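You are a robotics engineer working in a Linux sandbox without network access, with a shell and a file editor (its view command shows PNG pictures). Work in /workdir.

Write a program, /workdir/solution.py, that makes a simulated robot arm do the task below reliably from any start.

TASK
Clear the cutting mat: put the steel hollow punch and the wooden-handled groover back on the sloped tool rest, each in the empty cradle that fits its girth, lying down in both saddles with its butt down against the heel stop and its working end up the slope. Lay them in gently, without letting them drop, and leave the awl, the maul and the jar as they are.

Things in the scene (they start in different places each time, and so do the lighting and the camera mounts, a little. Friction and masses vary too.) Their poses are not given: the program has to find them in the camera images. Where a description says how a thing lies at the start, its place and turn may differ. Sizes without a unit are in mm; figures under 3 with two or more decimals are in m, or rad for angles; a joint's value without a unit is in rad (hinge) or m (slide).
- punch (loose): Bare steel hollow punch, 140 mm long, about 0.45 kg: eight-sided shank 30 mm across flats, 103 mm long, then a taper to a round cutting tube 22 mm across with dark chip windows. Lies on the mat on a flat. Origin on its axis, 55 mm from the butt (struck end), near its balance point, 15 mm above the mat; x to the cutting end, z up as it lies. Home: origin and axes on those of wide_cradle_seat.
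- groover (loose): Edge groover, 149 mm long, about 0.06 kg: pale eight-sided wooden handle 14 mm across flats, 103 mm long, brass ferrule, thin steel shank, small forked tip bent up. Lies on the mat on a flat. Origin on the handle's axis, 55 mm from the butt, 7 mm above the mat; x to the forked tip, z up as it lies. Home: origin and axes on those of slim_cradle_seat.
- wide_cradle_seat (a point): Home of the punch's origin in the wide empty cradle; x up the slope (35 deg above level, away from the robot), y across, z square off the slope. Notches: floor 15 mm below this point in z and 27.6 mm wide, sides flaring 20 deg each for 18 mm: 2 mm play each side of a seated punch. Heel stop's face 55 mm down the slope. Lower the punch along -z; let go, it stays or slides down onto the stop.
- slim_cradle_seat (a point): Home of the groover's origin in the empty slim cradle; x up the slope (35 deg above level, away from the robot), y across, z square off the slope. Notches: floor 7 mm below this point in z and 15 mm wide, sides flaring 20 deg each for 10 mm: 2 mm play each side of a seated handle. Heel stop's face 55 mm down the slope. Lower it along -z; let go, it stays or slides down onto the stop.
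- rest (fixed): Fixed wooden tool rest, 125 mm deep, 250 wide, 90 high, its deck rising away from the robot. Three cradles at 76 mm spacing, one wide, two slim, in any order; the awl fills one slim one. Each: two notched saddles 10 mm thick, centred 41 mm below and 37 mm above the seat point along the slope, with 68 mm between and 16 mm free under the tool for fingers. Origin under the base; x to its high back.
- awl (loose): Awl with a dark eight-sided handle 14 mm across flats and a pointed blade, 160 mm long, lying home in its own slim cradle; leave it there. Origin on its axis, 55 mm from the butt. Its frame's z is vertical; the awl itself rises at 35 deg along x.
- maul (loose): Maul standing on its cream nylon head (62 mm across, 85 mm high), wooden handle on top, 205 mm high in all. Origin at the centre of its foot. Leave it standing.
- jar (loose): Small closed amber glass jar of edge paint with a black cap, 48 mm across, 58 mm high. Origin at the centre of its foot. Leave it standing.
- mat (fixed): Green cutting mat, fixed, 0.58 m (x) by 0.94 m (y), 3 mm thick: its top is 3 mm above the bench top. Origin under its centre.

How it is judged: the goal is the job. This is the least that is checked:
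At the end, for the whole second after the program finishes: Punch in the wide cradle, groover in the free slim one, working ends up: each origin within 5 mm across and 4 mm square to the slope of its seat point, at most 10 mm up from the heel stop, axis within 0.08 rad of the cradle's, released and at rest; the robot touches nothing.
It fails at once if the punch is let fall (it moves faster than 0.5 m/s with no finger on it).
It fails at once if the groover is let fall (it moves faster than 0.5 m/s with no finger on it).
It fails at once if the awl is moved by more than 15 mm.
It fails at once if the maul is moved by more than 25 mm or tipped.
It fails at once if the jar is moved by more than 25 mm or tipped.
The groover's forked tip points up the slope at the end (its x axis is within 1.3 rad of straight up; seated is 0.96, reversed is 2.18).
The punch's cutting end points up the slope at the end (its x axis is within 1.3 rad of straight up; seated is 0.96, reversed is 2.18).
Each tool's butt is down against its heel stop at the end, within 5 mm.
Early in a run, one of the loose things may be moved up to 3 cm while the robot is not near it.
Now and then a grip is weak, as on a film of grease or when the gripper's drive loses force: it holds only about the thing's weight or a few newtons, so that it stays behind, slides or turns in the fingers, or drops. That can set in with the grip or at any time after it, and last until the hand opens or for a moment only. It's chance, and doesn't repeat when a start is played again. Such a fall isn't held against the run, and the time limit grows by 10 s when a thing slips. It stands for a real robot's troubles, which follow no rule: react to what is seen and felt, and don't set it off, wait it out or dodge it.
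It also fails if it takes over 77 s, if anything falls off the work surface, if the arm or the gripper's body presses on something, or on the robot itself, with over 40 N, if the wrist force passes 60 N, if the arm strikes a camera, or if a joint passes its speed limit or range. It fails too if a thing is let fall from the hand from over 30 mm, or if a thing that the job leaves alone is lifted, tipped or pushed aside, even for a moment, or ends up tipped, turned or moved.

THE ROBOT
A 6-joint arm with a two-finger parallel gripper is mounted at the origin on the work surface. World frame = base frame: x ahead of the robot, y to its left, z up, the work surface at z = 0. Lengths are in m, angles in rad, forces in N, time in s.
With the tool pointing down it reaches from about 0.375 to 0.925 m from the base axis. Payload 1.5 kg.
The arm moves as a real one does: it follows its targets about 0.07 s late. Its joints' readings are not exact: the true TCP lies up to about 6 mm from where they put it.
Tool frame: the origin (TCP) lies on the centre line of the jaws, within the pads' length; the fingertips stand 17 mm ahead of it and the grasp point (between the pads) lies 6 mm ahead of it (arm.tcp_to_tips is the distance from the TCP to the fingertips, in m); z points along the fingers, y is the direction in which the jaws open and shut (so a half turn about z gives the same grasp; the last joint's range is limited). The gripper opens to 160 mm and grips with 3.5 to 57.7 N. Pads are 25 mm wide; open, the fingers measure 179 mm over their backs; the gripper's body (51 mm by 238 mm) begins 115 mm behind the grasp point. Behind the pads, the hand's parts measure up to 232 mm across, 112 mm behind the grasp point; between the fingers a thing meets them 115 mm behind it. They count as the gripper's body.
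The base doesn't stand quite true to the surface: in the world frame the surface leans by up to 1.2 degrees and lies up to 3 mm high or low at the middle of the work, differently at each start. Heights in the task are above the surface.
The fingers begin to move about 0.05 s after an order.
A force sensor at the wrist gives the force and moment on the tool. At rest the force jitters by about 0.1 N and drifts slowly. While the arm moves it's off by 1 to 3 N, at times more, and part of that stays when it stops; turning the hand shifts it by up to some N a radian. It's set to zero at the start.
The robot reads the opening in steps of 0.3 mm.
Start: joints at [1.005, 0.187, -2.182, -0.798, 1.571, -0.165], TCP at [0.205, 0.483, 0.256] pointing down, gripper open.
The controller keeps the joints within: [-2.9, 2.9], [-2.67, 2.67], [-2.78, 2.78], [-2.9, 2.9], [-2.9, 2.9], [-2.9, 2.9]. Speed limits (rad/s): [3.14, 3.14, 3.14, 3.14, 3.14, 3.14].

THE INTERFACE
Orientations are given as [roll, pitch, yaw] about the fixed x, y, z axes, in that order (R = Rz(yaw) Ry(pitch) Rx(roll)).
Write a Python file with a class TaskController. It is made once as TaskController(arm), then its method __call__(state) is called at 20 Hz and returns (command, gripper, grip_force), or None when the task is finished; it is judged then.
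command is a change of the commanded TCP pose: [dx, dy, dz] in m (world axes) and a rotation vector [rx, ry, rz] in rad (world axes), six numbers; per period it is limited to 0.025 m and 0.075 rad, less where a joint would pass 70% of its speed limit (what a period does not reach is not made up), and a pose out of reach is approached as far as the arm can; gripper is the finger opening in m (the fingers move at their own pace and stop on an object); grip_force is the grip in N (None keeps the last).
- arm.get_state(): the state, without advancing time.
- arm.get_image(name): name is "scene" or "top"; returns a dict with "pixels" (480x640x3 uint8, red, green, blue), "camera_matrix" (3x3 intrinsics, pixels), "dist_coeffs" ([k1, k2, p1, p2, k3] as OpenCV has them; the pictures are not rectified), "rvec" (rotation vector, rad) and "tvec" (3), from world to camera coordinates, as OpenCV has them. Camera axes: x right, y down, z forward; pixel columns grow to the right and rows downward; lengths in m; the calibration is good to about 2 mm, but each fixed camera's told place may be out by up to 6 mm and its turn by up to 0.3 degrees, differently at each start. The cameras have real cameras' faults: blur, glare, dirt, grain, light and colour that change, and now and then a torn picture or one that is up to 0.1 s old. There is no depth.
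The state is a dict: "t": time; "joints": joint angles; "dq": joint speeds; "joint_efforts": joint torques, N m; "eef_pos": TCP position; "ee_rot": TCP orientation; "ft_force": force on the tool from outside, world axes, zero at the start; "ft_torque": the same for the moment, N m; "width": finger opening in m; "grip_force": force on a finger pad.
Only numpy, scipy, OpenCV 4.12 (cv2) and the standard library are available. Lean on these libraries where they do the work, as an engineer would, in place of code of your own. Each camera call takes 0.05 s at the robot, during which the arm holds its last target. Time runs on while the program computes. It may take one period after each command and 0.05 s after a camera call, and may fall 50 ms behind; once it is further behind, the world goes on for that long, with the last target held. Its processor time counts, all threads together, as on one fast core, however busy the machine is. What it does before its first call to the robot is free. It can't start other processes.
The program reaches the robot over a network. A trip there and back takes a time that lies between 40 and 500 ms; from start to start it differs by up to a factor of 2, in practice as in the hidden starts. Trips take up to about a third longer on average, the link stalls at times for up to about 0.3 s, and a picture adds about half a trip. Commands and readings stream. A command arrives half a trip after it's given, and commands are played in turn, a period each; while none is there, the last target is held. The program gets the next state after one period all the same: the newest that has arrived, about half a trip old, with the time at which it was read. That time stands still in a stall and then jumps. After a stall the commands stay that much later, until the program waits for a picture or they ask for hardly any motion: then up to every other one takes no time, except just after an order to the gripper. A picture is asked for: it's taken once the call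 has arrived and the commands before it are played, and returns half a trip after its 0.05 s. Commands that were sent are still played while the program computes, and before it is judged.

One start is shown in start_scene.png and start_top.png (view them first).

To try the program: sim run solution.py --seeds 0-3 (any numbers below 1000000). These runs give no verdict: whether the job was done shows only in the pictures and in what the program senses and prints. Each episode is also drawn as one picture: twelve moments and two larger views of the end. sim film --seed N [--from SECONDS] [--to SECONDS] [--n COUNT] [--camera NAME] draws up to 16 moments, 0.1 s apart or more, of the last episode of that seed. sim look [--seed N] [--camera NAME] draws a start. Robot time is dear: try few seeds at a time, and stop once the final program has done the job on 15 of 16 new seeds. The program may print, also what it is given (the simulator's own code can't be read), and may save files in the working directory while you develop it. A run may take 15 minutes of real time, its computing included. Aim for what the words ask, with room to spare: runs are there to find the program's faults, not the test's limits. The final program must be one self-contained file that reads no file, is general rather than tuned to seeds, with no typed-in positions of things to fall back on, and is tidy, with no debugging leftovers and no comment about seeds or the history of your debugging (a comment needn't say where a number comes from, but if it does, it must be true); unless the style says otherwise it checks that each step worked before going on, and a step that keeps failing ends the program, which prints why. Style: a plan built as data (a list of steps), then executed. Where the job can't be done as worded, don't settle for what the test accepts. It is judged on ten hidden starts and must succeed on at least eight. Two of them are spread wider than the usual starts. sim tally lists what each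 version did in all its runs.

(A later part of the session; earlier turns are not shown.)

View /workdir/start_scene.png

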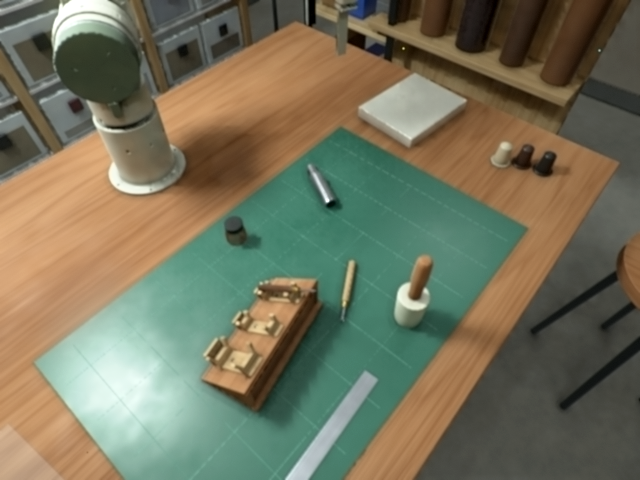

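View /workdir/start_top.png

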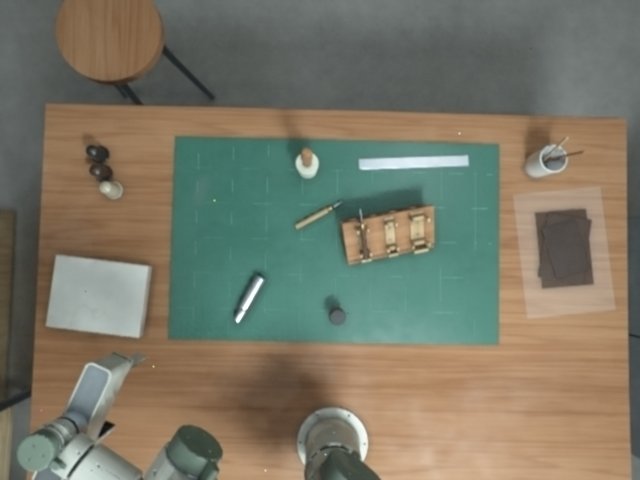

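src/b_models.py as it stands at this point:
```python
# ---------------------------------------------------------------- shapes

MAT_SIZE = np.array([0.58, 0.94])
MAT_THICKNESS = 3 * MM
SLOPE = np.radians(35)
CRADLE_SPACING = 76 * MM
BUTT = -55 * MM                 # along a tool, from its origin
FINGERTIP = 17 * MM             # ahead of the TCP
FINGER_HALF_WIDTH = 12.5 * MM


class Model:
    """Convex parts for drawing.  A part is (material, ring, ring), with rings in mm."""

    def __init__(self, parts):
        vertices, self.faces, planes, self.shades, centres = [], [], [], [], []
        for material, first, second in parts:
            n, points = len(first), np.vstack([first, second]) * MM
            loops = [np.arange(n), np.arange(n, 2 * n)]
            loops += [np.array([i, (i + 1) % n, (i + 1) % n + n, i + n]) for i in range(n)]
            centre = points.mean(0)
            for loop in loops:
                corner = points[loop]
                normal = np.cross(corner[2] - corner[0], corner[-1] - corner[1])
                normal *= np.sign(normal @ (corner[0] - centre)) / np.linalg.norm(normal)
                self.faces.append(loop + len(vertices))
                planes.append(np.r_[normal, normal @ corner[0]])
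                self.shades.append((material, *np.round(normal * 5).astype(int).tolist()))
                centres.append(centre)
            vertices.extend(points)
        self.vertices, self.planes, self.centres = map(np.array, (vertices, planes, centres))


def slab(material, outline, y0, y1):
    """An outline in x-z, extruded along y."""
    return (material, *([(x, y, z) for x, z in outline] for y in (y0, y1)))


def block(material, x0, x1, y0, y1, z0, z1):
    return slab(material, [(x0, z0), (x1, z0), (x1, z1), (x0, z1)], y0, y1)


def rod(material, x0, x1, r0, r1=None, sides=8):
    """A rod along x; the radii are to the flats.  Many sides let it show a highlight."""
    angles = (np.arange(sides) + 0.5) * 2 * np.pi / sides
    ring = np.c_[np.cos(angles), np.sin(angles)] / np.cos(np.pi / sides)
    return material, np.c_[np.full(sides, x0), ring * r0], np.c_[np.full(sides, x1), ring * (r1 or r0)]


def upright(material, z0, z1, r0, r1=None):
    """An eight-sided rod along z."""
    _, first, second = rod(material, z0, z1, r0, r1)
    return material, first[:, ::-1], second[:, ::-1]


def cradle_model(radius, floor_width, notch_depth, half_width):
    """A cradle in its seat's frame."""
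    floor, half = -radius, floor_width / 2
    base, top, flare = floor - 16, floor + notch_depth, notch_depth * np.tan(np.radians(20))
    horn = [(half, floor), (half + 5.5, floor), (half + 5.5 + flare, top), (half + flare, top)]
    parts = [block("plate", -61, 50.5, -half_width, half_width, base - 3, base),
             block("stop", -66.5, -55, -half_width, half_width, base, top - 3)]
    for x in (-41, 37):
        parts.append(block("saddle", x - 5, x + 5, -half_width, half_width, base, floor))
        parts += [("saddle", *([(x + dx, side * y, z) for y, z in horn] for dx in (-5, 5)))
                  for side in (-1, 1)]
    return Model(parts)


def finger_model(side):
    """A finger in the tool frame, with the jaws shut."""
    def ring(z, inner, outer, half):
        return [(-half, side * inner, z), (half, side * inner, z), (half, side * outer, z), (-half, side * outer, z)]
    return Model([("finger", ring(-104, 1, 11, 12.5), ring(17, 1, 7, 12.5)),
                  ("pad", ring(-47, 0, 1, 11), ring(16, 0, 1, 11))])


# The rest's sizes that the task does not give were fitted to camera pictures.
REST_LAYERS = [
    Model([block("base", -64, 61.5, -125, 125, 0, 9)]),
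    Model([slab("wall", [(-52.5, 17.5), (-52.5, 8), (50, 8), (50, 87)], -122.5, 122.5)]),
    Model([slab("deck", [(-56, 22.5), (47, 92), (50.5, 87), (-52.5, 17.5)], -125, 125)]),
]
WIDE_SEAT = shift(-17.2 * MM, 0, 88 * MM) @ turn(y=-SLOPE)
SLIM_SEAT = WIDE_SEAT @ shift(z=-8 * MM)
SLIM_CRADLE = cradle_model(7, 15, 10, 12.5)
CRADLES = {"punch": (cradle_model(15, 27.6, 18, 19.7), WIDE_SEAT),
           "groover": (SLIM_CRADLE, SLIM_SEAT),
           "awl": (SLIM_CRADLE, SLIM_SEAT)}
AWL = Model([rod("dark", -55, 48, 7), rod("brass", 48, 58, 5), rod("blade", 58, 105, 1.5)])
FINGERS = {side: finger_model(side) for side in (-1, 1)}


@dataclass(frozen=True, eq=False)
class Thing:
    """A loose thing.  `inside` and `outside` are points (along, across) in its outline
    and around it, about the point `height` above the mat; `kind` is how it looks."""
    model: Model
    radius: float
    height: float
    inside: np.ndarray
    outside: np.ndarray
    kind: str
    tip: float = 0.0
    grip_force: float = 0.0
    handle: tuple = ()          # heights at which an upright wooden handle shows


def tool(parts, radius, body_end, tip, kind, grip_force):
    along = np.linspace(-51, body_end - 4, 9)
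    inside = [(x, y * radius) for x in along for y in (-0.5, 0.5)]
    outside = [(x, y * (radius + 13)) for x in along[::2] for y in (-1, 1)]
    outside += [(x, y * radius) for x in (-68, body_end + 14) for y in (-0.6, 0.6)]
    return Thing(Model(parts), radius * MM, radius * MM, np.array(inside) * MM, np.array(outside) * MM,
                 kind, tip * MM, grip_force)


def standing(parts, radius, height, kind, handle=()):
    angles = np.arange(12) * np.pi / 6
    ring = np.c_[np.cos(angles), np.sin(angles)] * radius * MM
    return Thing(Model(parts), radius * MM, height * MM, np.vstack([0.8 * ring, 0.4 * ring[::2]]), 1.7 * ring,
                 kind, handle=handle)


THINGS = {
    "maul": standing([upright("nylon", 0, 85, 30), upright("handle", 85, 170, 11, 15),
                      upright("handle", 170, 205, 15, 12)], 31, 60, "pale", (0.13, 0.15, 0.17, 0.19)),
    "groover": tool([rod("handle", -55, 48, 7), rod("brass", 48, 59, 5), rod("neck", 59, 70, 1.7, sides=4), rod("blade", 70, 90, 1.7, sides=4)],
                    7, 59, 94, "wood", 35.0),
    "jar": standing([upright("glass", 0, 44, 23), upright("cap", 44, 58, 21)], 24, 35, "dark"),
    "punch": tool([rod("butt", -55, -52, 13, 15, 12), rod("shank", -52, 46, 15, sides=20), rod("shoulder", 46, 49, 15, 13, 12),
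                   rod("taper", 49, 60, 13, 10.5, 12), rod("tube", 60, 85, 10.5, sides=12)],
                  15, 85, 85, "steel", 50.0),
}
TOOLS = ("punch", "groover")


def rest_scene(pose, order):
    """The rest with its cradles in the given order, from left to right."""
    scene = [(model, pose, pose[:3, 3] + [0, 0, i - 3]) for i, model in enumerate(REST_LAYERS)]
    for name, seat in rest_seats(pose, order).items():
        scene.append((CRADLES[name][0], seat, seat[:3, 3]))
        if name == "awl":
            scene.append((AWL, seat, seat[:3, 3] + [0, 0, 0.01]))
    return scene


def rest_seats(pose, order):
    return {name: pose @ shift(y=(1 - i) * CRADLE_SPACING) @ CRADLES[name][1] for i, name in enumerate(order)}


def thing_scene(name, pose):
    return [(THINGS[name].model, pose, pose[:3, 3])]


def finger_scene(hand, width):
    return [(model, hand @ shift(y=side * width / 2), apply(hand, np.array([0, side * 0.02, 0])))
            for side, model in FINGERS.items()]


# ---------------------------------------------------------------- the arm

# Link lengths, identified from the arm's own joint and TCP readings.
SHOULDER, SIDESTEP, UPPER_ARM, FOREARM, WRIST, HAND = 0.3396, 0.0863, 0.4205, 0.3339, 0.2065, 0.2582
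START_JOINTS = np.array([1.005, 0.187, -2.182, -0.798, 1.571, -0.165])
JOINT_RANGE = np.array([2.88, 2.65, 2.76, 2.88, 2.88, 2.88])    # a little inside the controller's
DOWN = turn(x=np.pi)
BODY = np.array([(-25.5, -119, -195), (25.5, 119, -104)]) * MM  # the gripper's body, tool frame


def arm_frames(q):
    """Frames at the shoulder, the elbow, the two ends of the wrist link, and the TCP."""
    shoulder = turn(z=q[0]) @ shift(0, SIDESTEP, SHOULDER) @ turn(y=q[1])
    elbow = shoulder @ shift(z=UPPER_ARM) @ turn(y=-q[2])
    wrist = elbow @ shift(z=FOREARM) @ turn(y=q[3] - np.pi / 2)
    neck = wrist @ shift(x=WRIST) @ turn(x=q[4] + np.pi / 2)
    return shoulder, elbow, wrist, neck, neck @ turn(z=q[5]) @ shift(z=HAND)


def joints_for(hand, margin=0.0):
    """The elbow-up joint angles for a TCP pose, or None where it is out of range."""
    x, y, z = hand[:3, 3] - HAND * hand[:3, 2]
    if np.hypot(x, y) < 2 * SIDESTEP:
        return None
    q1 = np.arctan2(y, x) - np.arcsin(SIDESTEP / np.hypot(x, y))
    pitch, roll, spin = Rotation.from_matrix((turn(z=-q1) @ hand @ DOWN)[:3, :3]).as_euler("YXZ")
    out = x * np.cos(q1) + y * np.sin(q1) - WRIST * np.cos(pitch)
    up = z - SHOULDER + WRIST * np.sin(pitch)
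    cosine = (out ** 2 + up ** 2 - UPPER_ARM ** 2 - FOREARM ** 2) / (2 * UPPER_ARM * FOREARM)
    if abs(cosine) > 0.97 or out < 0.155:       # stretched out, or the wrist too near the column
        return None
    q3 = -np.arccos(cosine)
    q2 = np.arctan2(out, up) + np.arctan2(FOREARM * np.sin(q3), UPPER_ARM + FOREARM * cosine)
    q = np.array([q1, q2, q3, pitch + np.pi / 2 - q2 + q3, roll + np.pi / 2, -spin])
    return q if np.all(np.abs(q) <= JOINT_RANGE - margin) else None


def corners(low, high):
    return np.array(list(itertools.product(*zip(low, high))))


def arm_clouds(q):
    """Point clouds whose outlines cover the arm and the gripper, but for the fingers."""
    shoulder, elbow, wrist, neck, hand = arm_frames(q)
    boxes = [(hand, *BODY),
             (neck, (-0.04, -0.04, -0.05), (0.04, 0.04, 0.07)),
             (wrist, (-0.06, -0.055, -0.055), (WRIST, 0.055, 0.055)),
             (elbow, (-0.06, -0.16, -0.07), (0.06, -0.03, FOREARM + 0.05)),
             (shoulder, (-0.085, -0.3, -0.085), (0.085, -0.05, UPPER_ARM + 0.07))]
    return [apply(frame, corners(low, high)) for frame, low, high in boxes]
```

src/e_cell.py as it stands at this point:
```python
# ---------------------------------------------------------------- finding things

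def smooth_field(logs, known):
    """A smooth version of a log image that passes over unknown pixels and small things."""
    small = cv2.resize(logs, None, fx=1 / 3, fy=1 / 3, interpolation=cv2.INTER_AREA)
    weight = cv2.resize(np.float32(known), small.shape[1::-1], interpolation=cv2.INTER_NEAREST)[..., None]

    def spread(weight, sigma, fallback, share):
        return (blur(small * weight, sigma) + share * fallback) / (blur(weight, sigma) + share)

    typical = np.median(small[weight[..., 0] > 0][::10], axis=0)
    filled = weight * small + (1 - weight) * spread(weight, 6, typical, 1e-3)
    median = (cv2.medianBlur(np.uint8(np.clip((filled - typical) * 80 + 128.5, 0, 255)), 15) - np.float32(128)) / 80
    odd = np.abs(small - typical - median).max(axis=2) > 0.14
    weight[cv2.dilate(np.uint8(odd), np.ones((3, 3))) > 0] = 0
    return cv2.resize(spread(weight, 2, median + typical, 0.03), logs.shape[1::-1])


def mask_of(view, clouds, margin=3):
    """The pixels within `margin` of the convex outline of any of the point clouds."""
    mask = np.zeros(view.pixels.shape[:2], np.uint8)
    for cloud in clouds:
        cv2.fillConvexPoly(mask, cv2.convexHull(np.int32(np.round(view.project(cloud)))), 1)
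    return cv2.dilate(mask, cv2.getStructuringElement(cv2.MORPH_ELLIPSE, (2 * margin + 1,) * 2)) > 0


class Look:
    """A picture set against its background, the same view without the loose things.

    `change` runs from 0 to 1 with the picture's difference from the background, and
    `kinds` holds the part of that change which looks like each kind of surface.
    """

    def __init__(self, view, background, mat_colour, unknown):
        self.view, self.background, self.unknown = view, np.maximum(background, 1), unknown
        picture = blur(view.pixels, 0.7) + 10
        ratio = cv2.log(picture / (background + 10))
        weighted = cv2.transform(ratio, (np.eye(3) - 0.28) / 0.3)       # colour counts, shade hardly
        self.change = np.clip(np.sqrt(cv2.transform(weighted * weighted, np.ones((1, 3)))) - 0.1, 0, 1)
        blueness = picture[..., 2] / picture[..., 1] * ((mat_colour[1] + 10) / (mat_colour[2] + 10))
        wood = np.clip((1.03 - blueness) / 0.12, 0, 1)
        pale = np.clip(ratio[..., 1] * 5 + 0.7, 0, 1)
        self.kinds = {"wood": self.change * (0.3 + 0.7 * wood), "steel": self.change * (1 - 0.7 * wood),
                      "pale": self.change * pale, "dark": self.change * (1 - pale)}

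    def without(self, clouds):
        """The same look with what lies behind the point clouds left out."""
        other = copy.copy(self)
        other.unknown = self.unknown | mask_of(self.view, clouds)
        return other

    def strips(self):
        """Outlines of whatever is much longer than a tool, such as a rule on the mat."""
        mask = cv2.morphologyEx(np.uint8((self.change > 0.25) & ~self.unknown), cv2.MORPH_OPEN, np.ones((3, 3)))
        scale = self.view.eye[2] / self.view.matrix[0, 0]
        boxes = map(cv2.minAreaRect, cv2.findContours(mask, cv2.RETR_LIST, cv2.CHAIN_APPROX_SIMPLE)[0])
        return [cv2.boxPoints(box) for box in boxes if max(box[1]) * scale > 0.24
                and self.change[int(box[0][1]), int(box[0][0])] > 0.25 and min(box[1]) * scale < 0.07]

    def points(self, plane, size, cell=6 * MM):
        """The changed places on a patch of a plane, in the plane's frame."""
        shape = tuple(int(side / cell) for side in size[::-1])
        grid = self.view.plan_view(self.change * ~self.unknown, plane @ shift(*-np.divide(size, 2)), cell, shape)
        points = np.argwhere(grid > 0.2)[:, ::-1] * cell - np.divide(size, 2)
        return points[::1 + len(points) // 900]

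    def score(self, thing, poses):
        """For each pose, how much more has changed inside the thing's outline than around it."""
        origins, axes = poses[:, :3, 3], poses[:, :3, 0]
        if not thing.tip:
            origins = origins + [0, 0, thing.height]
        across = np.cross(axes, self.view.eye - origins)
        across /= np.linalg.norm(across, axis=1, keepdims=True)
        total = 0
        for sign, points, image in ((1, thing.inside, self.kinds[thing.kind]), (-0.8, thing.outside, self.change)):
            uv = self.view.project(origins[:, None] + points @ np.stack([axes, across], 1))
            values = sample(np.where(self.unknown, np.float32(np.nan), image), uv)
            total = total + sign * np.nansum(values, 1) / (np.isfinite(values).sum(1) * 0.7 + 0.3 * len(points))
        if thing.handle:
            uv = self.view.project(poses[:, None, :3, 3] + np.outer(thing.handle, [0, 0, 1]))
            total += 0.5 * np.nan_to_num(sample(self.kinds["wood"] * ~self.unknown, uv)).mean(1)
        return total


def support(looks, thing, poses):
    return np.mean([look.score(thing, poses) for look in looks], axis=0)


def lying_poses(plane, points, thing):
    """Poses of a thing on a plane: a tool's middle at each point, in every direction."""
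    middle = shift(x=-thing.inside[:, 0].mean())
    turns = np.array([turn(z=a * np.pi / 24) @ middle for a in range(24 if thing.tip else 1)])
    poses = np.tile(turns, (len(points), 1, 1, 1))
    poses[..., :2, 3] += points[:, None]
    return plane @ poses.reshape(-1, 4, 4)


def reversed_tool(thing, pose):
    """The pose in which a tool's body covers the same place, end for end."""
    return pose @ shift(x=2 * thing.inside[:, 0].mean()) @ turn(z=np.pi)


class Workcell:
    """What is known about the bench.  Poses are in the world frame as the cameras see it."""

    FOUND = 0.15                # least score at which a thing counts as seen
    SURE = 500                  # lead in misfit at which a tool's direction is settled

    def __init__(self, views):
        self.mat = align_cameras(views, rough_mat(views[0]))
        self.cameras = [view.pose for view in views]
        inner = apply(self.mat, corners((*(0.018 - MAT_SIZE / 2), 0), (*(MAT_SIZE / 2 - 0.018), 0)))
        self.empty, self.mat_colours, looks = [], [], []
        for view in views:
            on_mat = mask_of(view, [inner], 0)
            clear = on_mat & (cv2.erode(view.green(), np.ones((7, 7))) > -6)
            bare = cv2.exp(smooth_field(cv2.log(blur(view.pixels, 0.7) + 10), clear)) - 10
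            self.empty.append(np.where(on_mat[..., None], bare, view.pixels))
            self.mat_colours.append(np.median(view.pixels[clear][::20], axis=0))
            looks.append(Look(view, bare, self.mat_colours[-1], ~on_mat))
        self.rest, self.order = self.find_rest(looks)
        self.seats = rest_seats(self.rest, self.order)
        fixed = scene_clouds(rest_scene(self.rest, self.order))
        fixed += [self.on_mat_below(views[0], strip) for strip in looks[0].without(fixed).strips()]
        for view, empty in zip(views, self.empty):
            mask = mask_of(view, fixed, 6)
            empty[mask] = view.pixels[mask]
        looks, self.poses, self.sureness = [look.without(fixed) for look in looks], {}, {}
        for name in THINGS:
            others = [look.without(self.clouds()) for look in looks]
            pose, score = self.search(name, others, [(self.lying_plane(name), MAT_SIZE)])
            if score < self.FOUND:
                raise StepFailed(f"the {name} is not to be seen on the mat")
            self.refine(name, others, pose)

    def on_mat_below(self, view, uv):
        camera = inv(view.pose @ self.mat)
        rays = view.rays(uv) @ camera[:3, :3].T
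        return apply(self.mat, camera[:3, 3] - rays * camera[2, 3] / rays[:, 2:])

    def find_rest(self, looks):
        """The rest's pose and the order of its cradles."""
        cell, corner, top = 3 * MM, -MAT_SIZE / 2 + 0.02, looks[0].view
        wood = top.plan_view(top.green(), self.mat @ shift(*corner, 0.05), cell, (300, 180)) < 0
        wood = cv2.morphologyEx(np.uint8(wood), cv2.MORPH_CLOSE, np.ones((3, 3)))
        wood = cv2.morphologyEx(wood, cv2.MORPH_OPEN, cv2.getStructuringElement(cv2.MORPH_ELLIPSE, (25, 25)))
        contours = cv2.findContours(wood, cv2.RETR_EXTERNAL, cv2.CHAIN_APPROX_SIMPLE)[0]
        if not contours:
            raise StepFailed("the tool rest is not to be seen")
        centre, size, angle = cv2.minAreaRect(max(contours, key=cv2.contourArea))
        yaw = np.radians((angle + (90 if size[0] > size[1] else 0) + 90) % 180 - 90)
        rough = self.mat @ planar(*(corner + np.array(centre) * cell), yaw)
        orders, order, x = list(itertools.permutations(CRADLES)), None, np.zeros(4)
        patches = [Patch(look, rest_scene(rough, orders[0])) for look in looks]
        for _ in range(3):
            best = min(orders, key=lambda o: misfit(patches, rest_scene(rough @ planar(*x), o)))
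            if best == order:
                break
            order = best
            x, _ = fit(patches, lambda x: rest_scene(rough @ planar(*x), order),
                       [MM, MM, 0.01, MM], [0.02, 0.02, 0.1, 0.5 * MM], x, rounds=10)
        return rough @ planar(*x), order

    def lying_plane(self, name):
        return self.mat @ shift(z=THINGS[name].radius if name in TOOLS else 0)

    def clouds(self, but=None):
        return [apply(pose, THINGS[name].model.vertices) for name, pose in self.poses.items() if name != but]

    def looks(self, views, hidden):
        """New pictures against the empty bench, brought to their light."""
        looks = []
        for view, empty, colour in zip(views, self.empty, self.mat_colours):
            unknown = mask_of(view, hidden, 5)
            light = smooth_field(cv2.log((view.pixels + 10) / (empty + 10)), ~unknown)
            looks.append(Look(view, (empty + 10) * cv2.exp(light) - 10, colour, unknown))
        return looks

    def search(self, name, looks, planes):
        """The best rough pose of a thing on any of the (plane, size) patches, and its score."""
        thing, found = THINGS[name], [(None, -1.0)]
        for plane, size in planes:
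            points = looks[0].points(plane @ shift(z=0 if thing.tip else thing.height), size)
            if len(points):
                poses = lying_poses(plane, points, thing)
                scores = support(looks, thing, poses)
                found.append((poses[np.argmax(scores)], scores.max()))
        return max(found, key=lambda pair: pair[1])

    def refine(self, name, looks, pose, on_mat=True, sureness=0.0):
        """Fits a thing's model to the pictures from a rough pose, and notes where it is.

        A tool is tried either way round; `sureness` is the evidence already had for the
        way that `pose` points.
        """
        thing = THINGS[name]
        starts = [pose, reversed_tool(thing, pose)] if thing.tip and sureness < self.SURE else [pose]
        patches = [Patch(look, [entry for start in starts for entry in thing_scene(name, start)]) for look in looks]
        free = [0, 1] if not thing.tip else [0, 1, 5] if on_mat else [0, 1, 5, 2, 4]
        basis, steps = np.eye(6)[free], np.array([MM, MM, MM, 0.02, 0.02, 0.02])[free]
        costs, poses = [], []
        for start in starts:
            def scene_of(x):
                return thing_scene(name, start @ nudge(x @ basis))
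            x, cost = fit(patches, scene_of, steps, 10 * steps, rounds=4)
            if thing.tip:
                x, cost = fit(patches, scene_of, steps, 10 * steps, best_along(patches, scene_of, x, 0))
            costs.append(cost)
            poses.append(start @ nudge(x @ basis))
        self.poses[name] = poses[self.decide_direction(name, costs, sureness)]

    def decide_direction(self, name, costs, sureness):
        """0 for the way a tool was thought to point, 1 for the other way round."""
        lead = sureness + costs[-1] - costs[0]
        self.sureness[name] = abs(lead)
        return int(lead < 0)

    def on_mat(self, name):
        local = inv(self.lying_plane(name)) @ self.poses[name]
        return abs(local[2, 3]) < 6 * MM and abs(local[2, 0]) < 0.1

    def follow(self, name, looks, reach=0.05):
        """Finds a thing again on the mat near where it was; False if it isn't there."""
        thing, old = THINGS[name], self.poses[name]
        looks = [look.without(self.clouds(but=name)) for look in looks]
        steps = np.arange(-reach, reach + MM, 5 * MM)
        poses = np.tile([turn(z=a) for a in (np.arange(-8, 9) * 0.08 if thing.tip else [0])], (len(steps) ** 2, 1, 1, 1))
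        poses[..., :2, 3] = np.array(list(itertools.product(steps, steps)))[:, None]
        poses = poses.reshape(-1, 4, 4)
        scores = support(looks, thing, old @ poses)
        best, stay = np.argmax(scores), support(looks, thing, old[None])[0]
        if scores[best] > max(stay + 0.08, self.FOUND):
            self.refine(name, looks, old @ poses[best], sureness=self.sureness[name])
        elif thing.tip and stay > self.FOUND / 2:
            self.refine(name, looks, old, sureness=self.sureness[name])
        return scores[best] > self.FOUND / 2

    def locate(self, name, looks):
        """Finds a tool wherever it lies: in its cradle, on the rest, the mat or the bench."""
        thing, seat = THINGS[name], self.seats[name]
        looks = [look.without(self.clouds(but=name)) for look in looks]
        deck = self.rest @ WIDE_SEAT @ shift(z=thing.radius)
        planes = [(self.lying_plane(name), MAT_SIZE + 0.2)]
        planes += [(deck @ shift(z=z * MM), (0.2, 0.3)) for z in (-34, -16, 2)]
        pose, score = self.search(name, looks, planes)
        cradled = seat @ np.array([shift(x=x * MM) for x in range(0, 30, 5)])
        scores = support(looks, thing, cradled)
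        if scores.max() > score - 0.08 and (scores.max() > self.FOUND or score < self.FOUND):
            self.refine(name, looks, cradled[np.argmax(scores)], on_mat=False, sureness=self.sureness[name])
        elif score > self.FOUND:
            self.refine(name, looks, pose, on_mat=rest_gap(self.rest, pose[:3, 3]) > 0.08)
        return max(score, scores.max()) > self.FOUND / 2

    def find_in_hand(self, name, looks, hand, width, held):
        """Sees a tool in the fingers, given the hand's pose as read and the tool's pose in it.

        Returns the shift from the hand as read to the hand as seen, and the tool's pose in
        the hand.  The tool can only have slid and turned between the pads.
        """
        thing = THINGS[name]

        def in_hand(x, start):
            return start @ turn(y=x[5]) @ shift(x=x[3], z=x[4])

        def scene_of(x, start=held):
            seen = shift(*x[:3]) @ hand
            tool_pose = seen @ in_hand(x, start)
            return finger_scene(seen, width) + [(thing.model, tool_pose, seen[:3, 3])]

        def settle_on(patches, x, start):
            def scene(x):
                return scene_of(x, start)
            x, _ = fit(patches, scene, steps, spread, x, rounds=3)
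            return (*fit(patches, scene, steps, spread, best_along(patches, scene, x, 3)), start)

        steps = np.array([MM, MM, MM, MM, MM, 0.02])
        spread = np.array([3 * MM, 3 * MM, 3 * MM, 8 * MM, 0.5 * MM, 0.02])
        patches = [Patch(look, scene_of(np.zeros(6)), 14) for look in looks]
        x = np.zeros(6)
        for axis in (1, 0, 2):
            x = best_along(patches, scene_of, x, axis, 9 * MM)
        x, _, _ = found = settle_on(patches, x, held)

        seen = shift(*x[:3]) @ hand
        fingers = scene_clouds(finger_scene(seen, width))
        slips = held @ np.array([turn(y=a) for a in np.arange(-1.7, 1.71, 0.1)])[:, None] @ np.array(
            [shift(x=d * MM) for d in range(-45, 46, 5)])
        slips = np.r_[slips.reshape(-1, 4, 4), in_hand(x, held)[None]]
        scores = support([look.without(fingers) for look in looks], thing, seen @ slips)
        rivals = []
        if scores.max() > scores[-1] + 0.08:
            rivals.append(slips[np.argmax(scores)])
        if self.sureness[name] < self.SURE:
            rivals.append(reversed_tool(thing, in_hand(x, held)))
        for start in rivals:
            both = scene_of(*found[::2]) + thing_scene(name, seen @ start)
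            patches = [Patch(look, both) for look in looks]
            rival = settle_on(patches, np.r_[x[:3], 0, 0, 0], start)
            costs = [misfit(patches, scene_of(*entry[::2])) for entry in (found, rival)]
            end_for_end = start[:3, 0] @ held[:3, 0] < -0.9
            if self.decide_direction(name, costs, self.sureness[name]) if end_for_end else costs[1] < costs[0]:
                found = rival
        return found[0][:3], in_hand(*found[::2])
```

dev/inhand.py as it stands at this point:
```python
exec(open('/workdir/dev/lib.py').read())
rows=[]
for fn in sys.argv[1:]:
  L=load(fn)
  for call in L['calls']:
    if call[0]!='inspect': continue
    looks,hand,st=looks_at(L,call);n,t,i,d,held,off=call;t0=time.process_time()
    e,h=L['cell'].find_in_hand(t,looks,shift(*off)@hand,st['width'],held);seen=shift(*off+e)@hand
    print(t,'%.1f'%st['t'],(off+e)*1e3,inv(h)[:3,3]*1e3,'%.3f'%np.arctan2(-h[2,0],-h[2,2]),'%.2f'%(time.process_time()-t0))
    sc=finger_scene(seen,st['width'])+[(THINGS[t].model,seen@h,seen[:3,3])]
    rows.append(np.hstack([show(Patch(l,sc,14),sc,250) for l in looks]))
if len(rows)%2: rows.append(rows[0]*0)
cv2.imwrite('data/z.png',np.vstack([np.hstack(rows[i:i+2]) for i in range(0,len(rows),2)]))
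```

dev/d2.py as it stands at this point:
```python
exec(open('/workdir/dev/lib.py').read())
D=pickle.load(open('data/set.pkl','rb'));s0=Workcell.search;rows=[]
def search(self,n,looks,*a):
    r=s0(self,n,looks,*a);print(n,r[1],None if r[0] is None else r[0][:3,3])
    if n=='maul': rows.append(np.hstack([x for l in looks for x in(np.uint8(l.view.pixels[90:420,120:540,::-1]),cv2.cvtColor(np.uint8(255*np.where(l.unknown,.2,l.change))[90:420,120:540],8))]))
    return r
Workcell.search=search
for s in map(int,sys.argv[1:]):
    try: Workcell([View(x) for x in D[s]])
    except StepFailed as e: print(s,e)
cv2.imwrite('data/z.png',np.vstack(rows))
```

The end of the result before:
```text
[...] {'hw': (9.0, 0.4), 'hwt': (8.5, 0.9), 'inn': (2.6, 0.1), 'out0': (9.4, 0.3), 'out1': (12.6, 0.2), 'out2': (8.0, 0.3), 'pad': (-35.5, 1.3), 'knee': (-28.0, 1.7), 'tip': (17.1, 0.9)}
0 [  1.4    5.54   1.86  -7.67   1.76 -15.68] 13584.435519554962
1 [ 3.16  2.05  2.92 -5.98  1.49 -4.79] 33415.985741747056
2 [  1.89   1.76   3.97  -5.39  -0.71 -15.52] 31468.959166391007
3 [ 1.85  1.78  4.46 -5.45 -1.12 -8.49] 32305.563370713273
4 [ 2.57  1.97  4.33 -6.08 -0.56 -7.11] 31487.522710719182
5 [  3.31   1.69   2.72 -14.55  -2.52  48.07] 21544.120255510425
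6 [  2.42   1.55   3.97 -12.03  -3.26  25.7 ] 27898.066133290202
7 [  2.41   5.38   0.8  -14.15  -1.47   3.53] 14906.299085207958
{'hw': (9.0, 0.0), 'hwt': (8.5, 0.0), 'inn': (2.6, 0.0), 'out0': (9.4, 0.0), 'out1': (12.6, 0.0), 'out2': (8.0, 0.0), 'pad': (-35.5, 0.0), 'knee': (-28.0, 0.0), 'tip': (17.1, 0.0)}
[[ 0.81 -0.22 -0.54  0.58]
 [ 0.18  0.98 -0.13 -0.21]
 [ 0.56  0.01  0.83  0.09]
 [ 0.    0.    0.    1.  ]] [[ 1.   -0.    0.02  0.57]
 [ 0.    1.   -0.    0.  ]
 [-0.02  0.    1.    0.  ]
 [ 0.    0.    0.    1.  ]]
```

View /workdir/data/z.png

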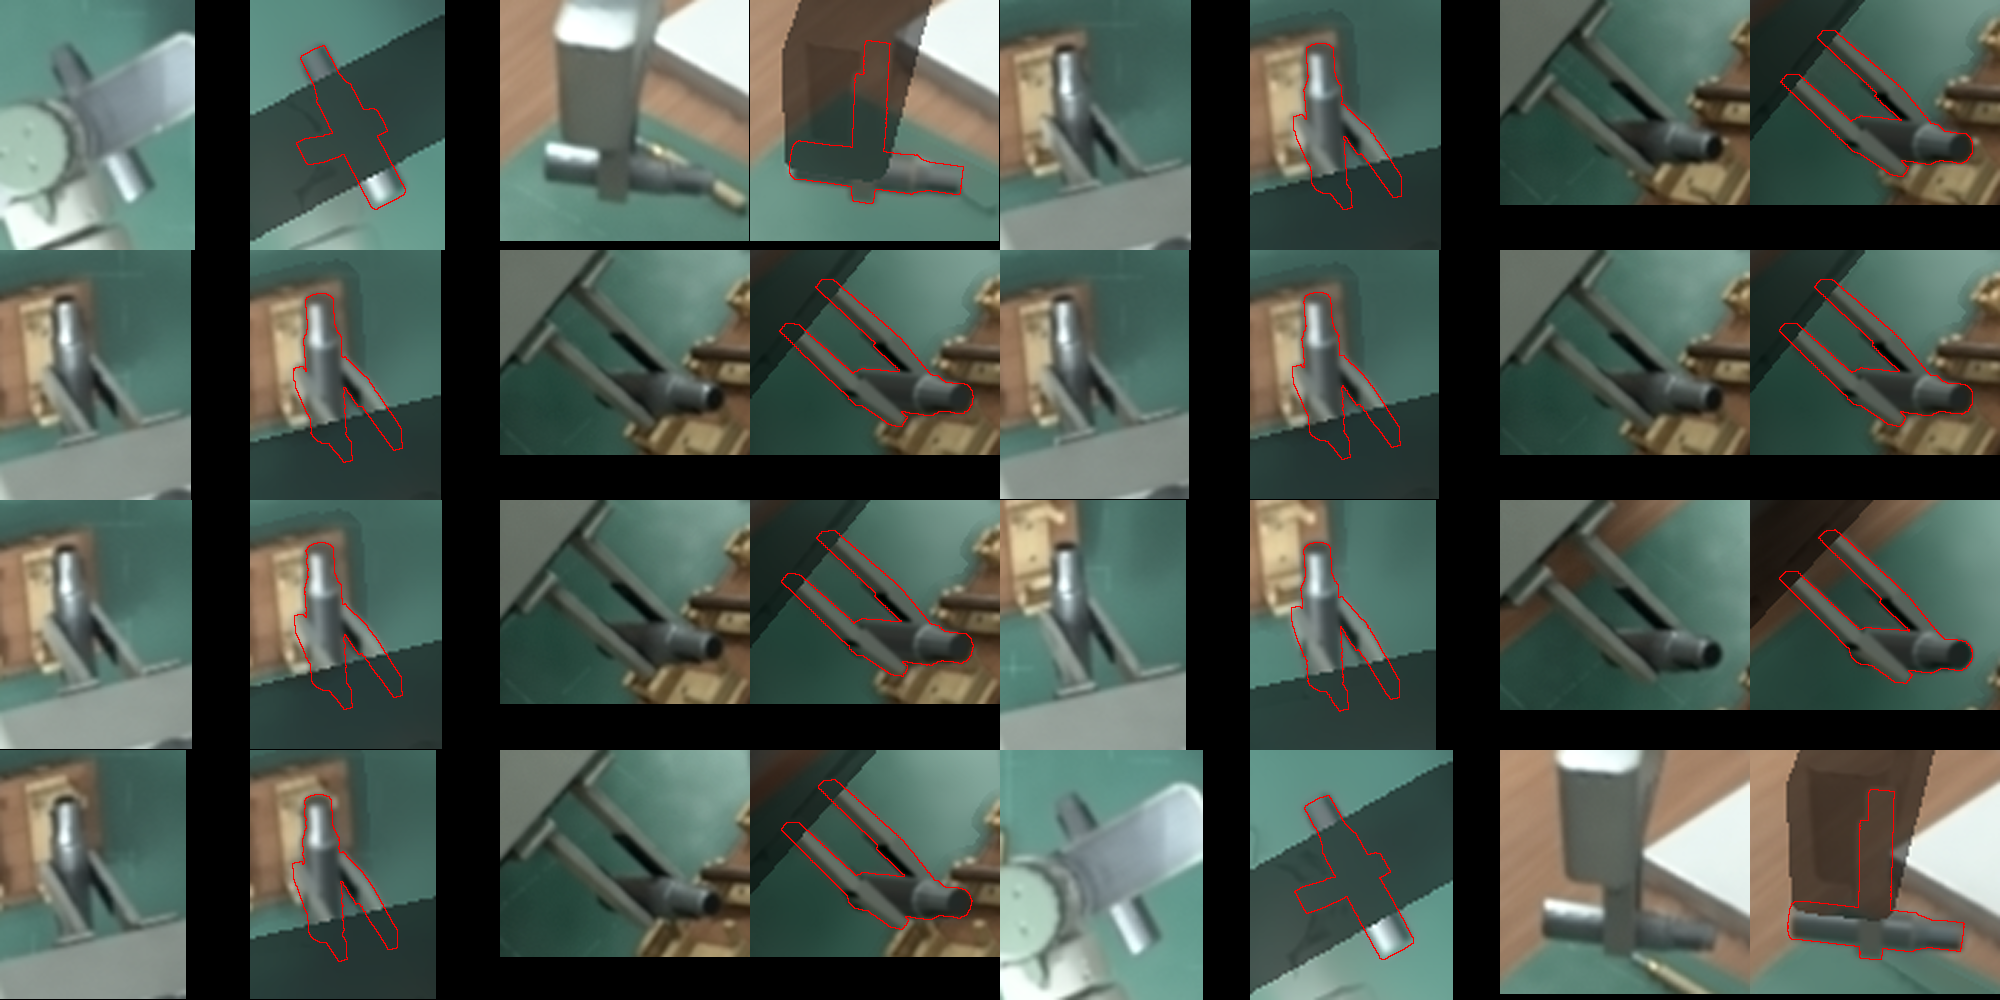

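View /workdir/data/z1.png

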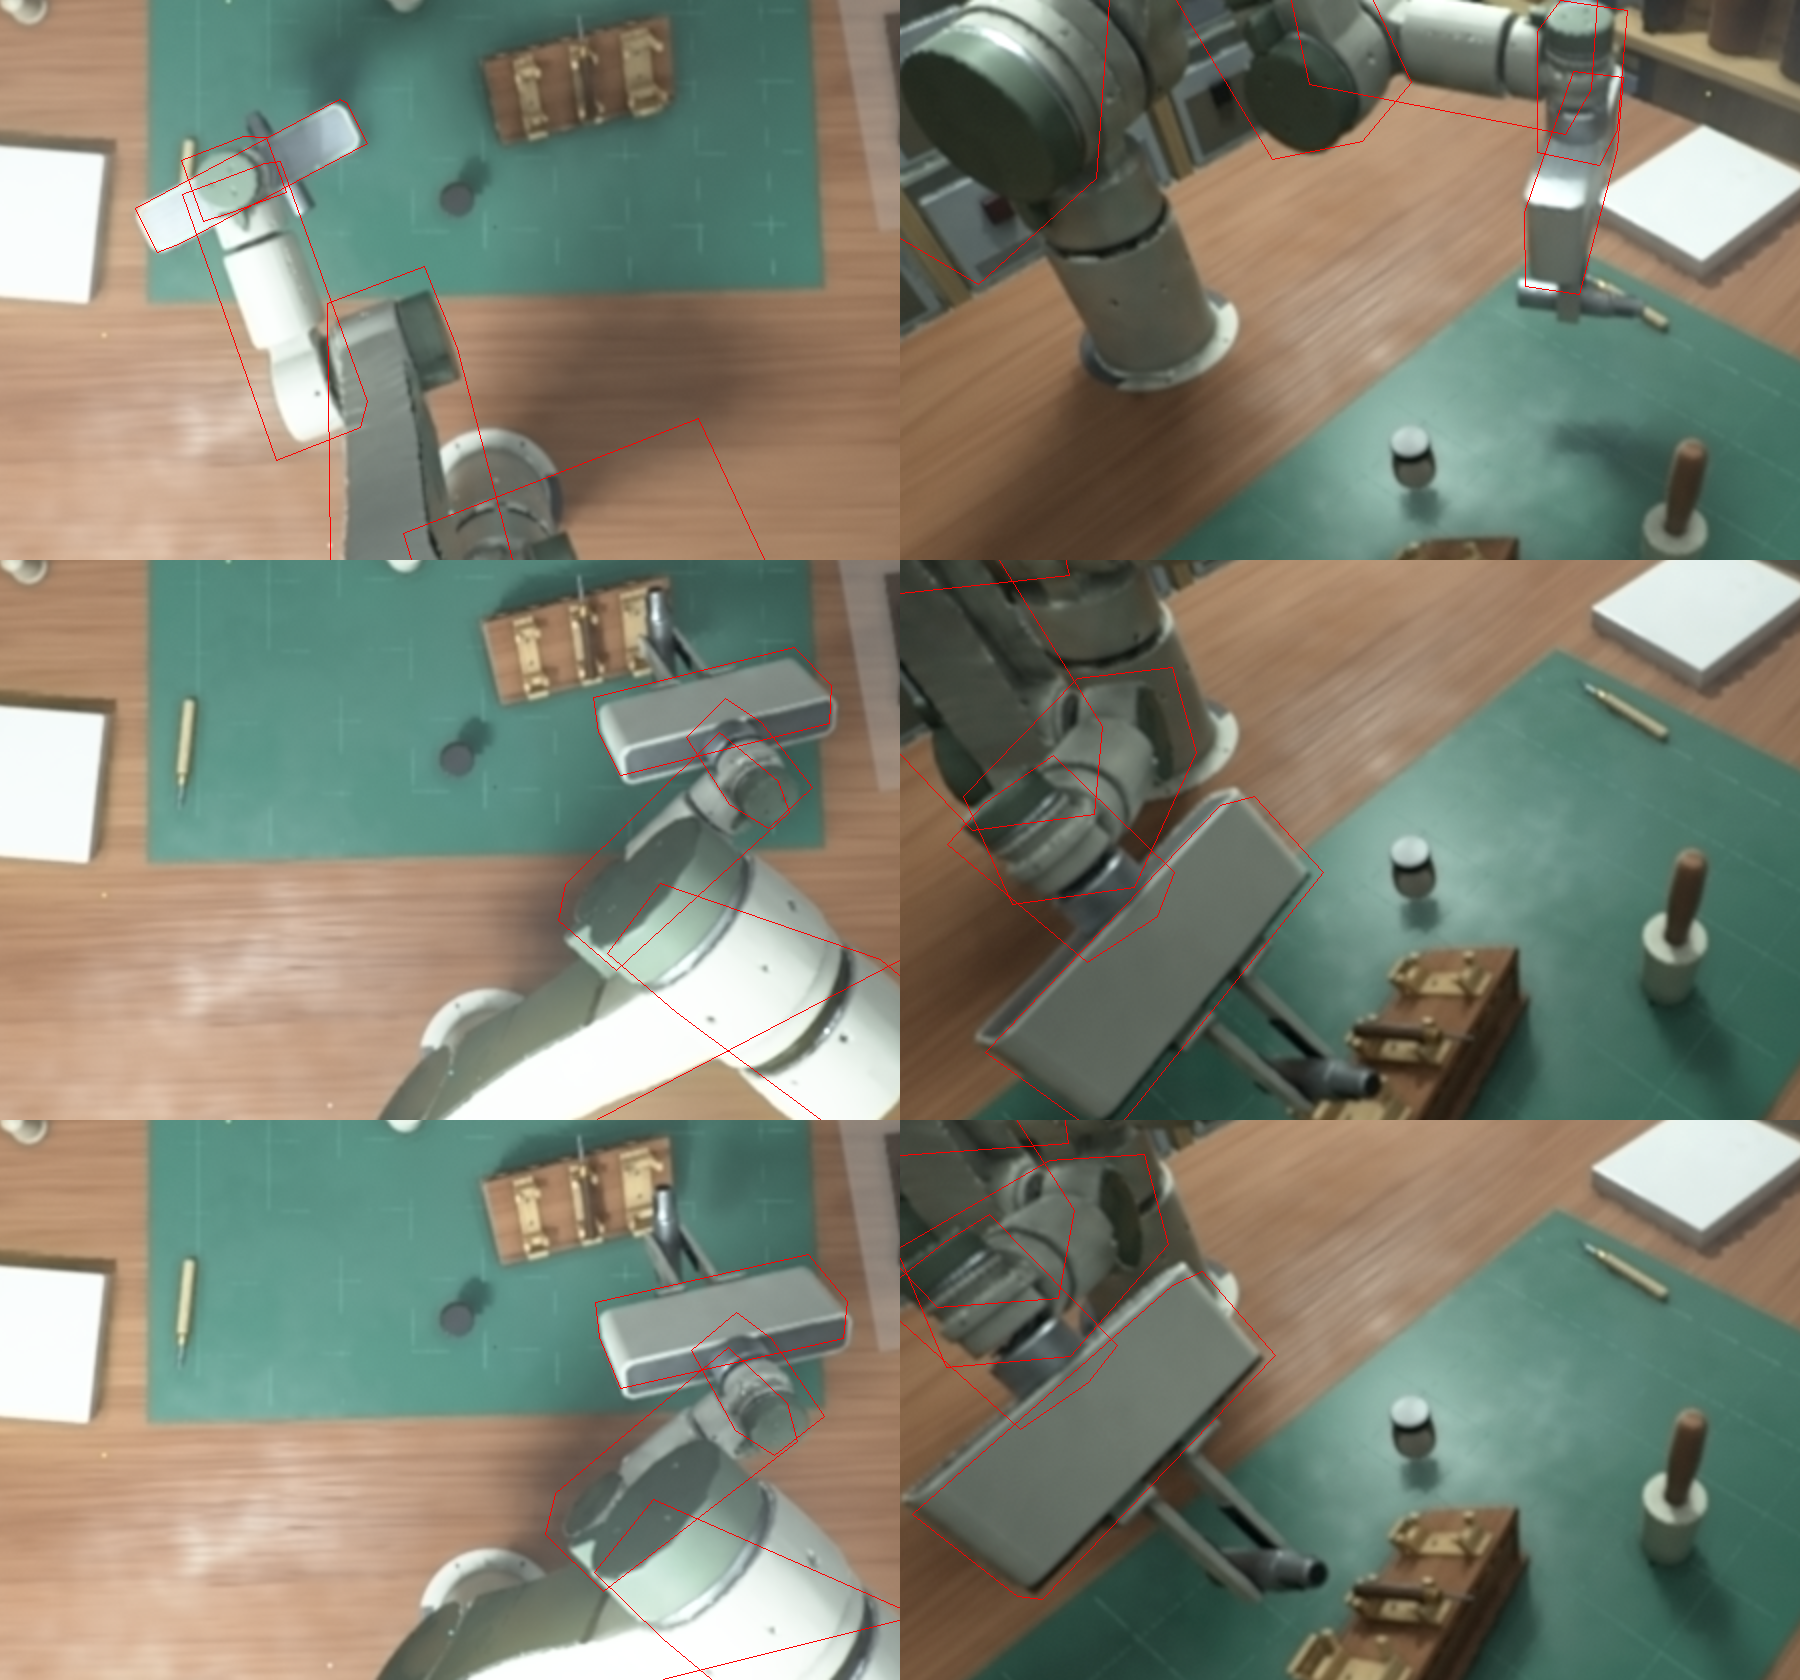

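```bash
cd /workdir; export OPENBLAS_NUM_THREADS=1; python3 - <<'E'
s=open('src/b_models.py').read()
a=s.index("def finger_model");b=s.index("# The rest's sizes")
s=s[:a]+'''def finger_model(side):
    """A finger as it shows in pictures, in the tool frame, with the jaws shut."""
    def ring(z, inner, outer):
        return [(-9, side * inner, z), (9, side * inner, z), (9, side * outer, z), (-9, side * outer, z)]
    return Model([("finger", ring(-106, 2.6, 9.4), ring(-35, 2.6, 12.6)),
                  ("pad", ring(-35, 0, 12.6), ring(17, 0, 8.2))])


'''+s[b:]
s=s.replace("(-25.5, -119, -195), (25.5, 119, -104)","(-25.5, -119, -200), (25.5, 119, -106)")
a=s.index("             (neck, (");b=s.index("    return [apply(frame, corners")
s=s[:a]+'''             (neck, (-0.03, -0.03, -0.04), (0.03, 0.03, 0.06)),
             (wrist, (-0.045, -0.035, -0.035), (WRIST, 0.035, 0.035)),
             (elbow, (-0.05, -0.14, -0.06), (0.05, -0.035, FOREARM + 0.04)),
             (elbow, (-0.07, -0.28, -0.07), (0.07, -0.035, 0.07)),
             (shoulder, (-0.08, -0.28, -0.08), (0.08, -0.1, UPPER_ARM))]
'''+s[b:]
open('src/b_models.py','w').write(s)
s=open('src/e_cell.py').read()
s=s.replace("            self.empty.append(np.where(on_mat[..., None], bare, view.pixels))\n","").replace("self.empty, self.mat_colours, looks = [], [], []","self.mat_colours, looks = [], []")
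s=s.replace('''        for view, empty in zip(views, self.empty):
            mask = mask_of(view, fixed, 6)
            empty[mask] = view.pixels[mask]
''','')
s=s.replace('''            self.refine(name, others, pose)
''','''            self.refine(name, others, pose)
        self.empty = []
        for look in looks:
            loose = mask_of(look.view, self.clouds(), 12) & ~look.unknown
            share = np.maximum(blur(np.float32(loose), 2), mask_of(look.view, self.clouds()) & loose)[..., None]
            self.empty.append(share * look.background + (1 - share) * look.view.pixels)
''')
s=s.replace("unknown = mask_of(view, hidden, 5)","unknown = mask_of(view, hidden)")
a=s.index("        def in_hand(x, start)");b=s.index("        seen = shift(*x[:3]) @ hand\n        fingers")
s=s[:a]+'''        def in_hand(x, start):
            return start @ turn(y=x[5]) @ shift(x=x[3], z=x[4])

        def scene_of(x, start=held):
            seen = shift(*x[:3]) @ hand
            return finger_scene(seen, width) + [(thing.model, seen @ in_hand(x, start), seen[:3, 3])]

        def settle_on(patches, x, start):
            """Fits with the tool square in the pads, then free to turn if that is clearly better."""
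            def scene(x):
                return scene_of(np.r_[x, 0, 0][:6], start)
            x, _ = fit(patches, scene, steps[:4], spread[:4], x[:4], rounds=4)
            x, cost = fit(patches, scene, steps[:4], spread[:4], best_along(patches, scene, x, 3))
            free, free_cost = fit(patches, scene, steps, spread, np.r_[x, 0, 0], rounds=5)
            if start is not held or abs(free[5]) > 0.05 or abs(free[4]) > 3.5 * MM:
                return (*fit(patches, scene, steps, 5 * spread, free), start)
            return np.r_[x, 0, 0], cost, start

        steps = np.array([MM, MM, MM, MM, MM, 0.02])
        spread = np.array([2 * MM, 2 * MM, MM, 4 * MM, 0.3 * MM, 0.01])
        looks = [look.without(self.clouds(but=name)) for look in looks]
        patches = [Patch(look, scene_of(np.zeros(6)), 12, relief=0.5) for look in looks]
        x = np.zeros(6)
        for axis in (1, 0):
            x = best_along(patches, scene_of, x, axis, 9 * MM)
        x, _, _ = found = settle_on(patches, x, held)

'''+s[b:]
s=s.replace("patches = [Patch(look, both) for look in looks]","patches = [Patch(look, both, relief=0.5) for look in looks]").replace("free, free_cost = ","free, _ = ")
open('src/e_cell.py','w').write(s)
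E
cat > dev/toolfit.py <<'E'
exec(open('/workdir/dev/lib.py').read())
from multiprocessing import Pool
D=pickle.load(open('data/set.pkl','rb'))
GG={'punch':dict(b=-52,br=13,r=15,s=46,s2=49,sr=13,t=60,tr=10.5,er=10.5,e=85),'groover':dict(r=7,h=48,f=59,fr=5,n=70,nr=1.7,e=90,er=1.7)}
def mk(n,G):
    if n=='punch': return Model([rod("butt",-55,G['b'],G['br'],G['r'],12),rod("shank",G['b'],G['s'],G['r'],sides=20),rod("shoulder",G['s'],G['s2'],G['r'],G['sr'],12),rod("taper",G['s2'],G['t'],G['sr'],G['tr'],12),rod("tube",G['t'],G['e'],G['tr'],G['er'],12)])
    return Model([rod("handle",-55,G['h'],G['r']),rod("brass",G['h'],G['f'],G['fr']),rod("neck",G['f'],G['n'],G['nr'],sides=4),rod("blade",G['n'],G['e'],G['er'],sides=4)])
r0=Workcell.refine;out={}
def refine(self,n,looks,*a,**k):
    r0(self,n,looks,*a,**k)
    if n in GG:
        G=GG[n];keys=list(G);p=self.poses[n];ps=[Patch(l,thing_scene(n,p)) for l in looks]
        def so(x): q=p@planar(*x[:3]);return [(mk(n,{k:G[k]+d for k,d in zip(keys,x[3:])}),q,q[:3,3])]
        out[n]=fit(ps,so,[MM,MM,.02]+[.7]*len(keys),[.01,.01,.1]+[1.5]*len(keys),rounds=10)[0][3:]
Workcell.refine=refine
def one(s): Workcell([View(x) for x in D[s]]);return dict(out)
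for it in range(3):
    with Pool(4) as p: res=p.map(one,range(it,120,3))
    for n,G in GG.items():
        r=[x[n] for x in res];G.update({k:G[k]+d for k,d in zip(G,np.median(r,0))});print({k:(round(float(G[k]),1),round(float(s),1)) for k,s in zip(G,np.std(r,0))})
E
python3 dev/toolfit.py; sed -i 's/Patch(l,sc,14)/Patch(l,sc,14,.5)/' dev/inhand.py; python3 dev/inhand.py data/run_219571800.pkl
```

```text
{'b': (-52.0, 0.8), 'br': (13.0, 0.5), 'r': (15.0, 0.6), 's': (46.0, 0.7), 's2': (49.0, 0.7), 'sr': (13.0, 0.7), 't': (60.0, 0.6), 'tr': (10.5, 0.6), 'er': (10.5, 0.9), 'e': (85.0, 0.8)}
{'r': (7.3, 0.5), 'h': (47.0, 0.9), 'f': (59.2, 0.7), 'fr': (5.0, 0.4), 'n': (70.3, 0.6), 'nr': (1.7, 0.4), 'e': (90.0, 1.0), 'er': (1.8, 0.4)}
{'b': (-52.1, 0.9), 'br': (12.9, 0.8), 'r': (15.0, 0.7), 's': (46.1, 0.8), 's2': (49.0, 0.9), 'sr': (13.0, 0.9), 't': (60.0, 0.7), 'tr': (10.5, 0.7), 'er': (10.5, 0.7), 'e': (85.4, 1.0)}
{'r': (7.4, 0.6), 'h': (46.3, 1.0), 'f': (59.3, 0.5), 'fr': (5.0, 0.6), 'n': (70.5, 0.6), 'nr': (1.9, 0.4), 'e': (90.0, 1.0), 'er': (2.0, 0.9)}
{'b': (-52.2, 0.9), 'br': (12.6, 0.4), 'r': (15.1, 0.6), 's': (46.3, 0.8), 's2': (48.7, 0.7), 'sr': (13.0, 0.7), 't': (60.0, 0.8), 'tr': (10.5, 0.6), 'er': (10.5, 0.7), 'e': (85.4, 0.9)}
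{'r': (7.4, 0.3), 'h': (45.4, 0.9), 'f': (59.3, 0.6), 'fr': (5.0, 0.7), 'n': (71.1, 1.1), 'nr': (1.9, 0.6), 'e': (90.2, 1.3), 'er': (2.2, 0.4)}
punch 12.9 [-0.52  4.88  2.06] [5.77 0.   3.2 ] -0.000 0.30
punch 16.8 [1.35 1.78 3.66] [4.85 0.   3.04] -0.001 0.54
punch 21.4 [1.27 1.63 3.87] [3.8  0.   3.04] -0.001 0.63
punch 26.0 [1.15 1.56 4.17] [3.63 0.   3.04] -0.001 0.54
punch 30.8 [1.27 1.76 4.31] [5.81 0.   3.82] -0.013 0.75
```

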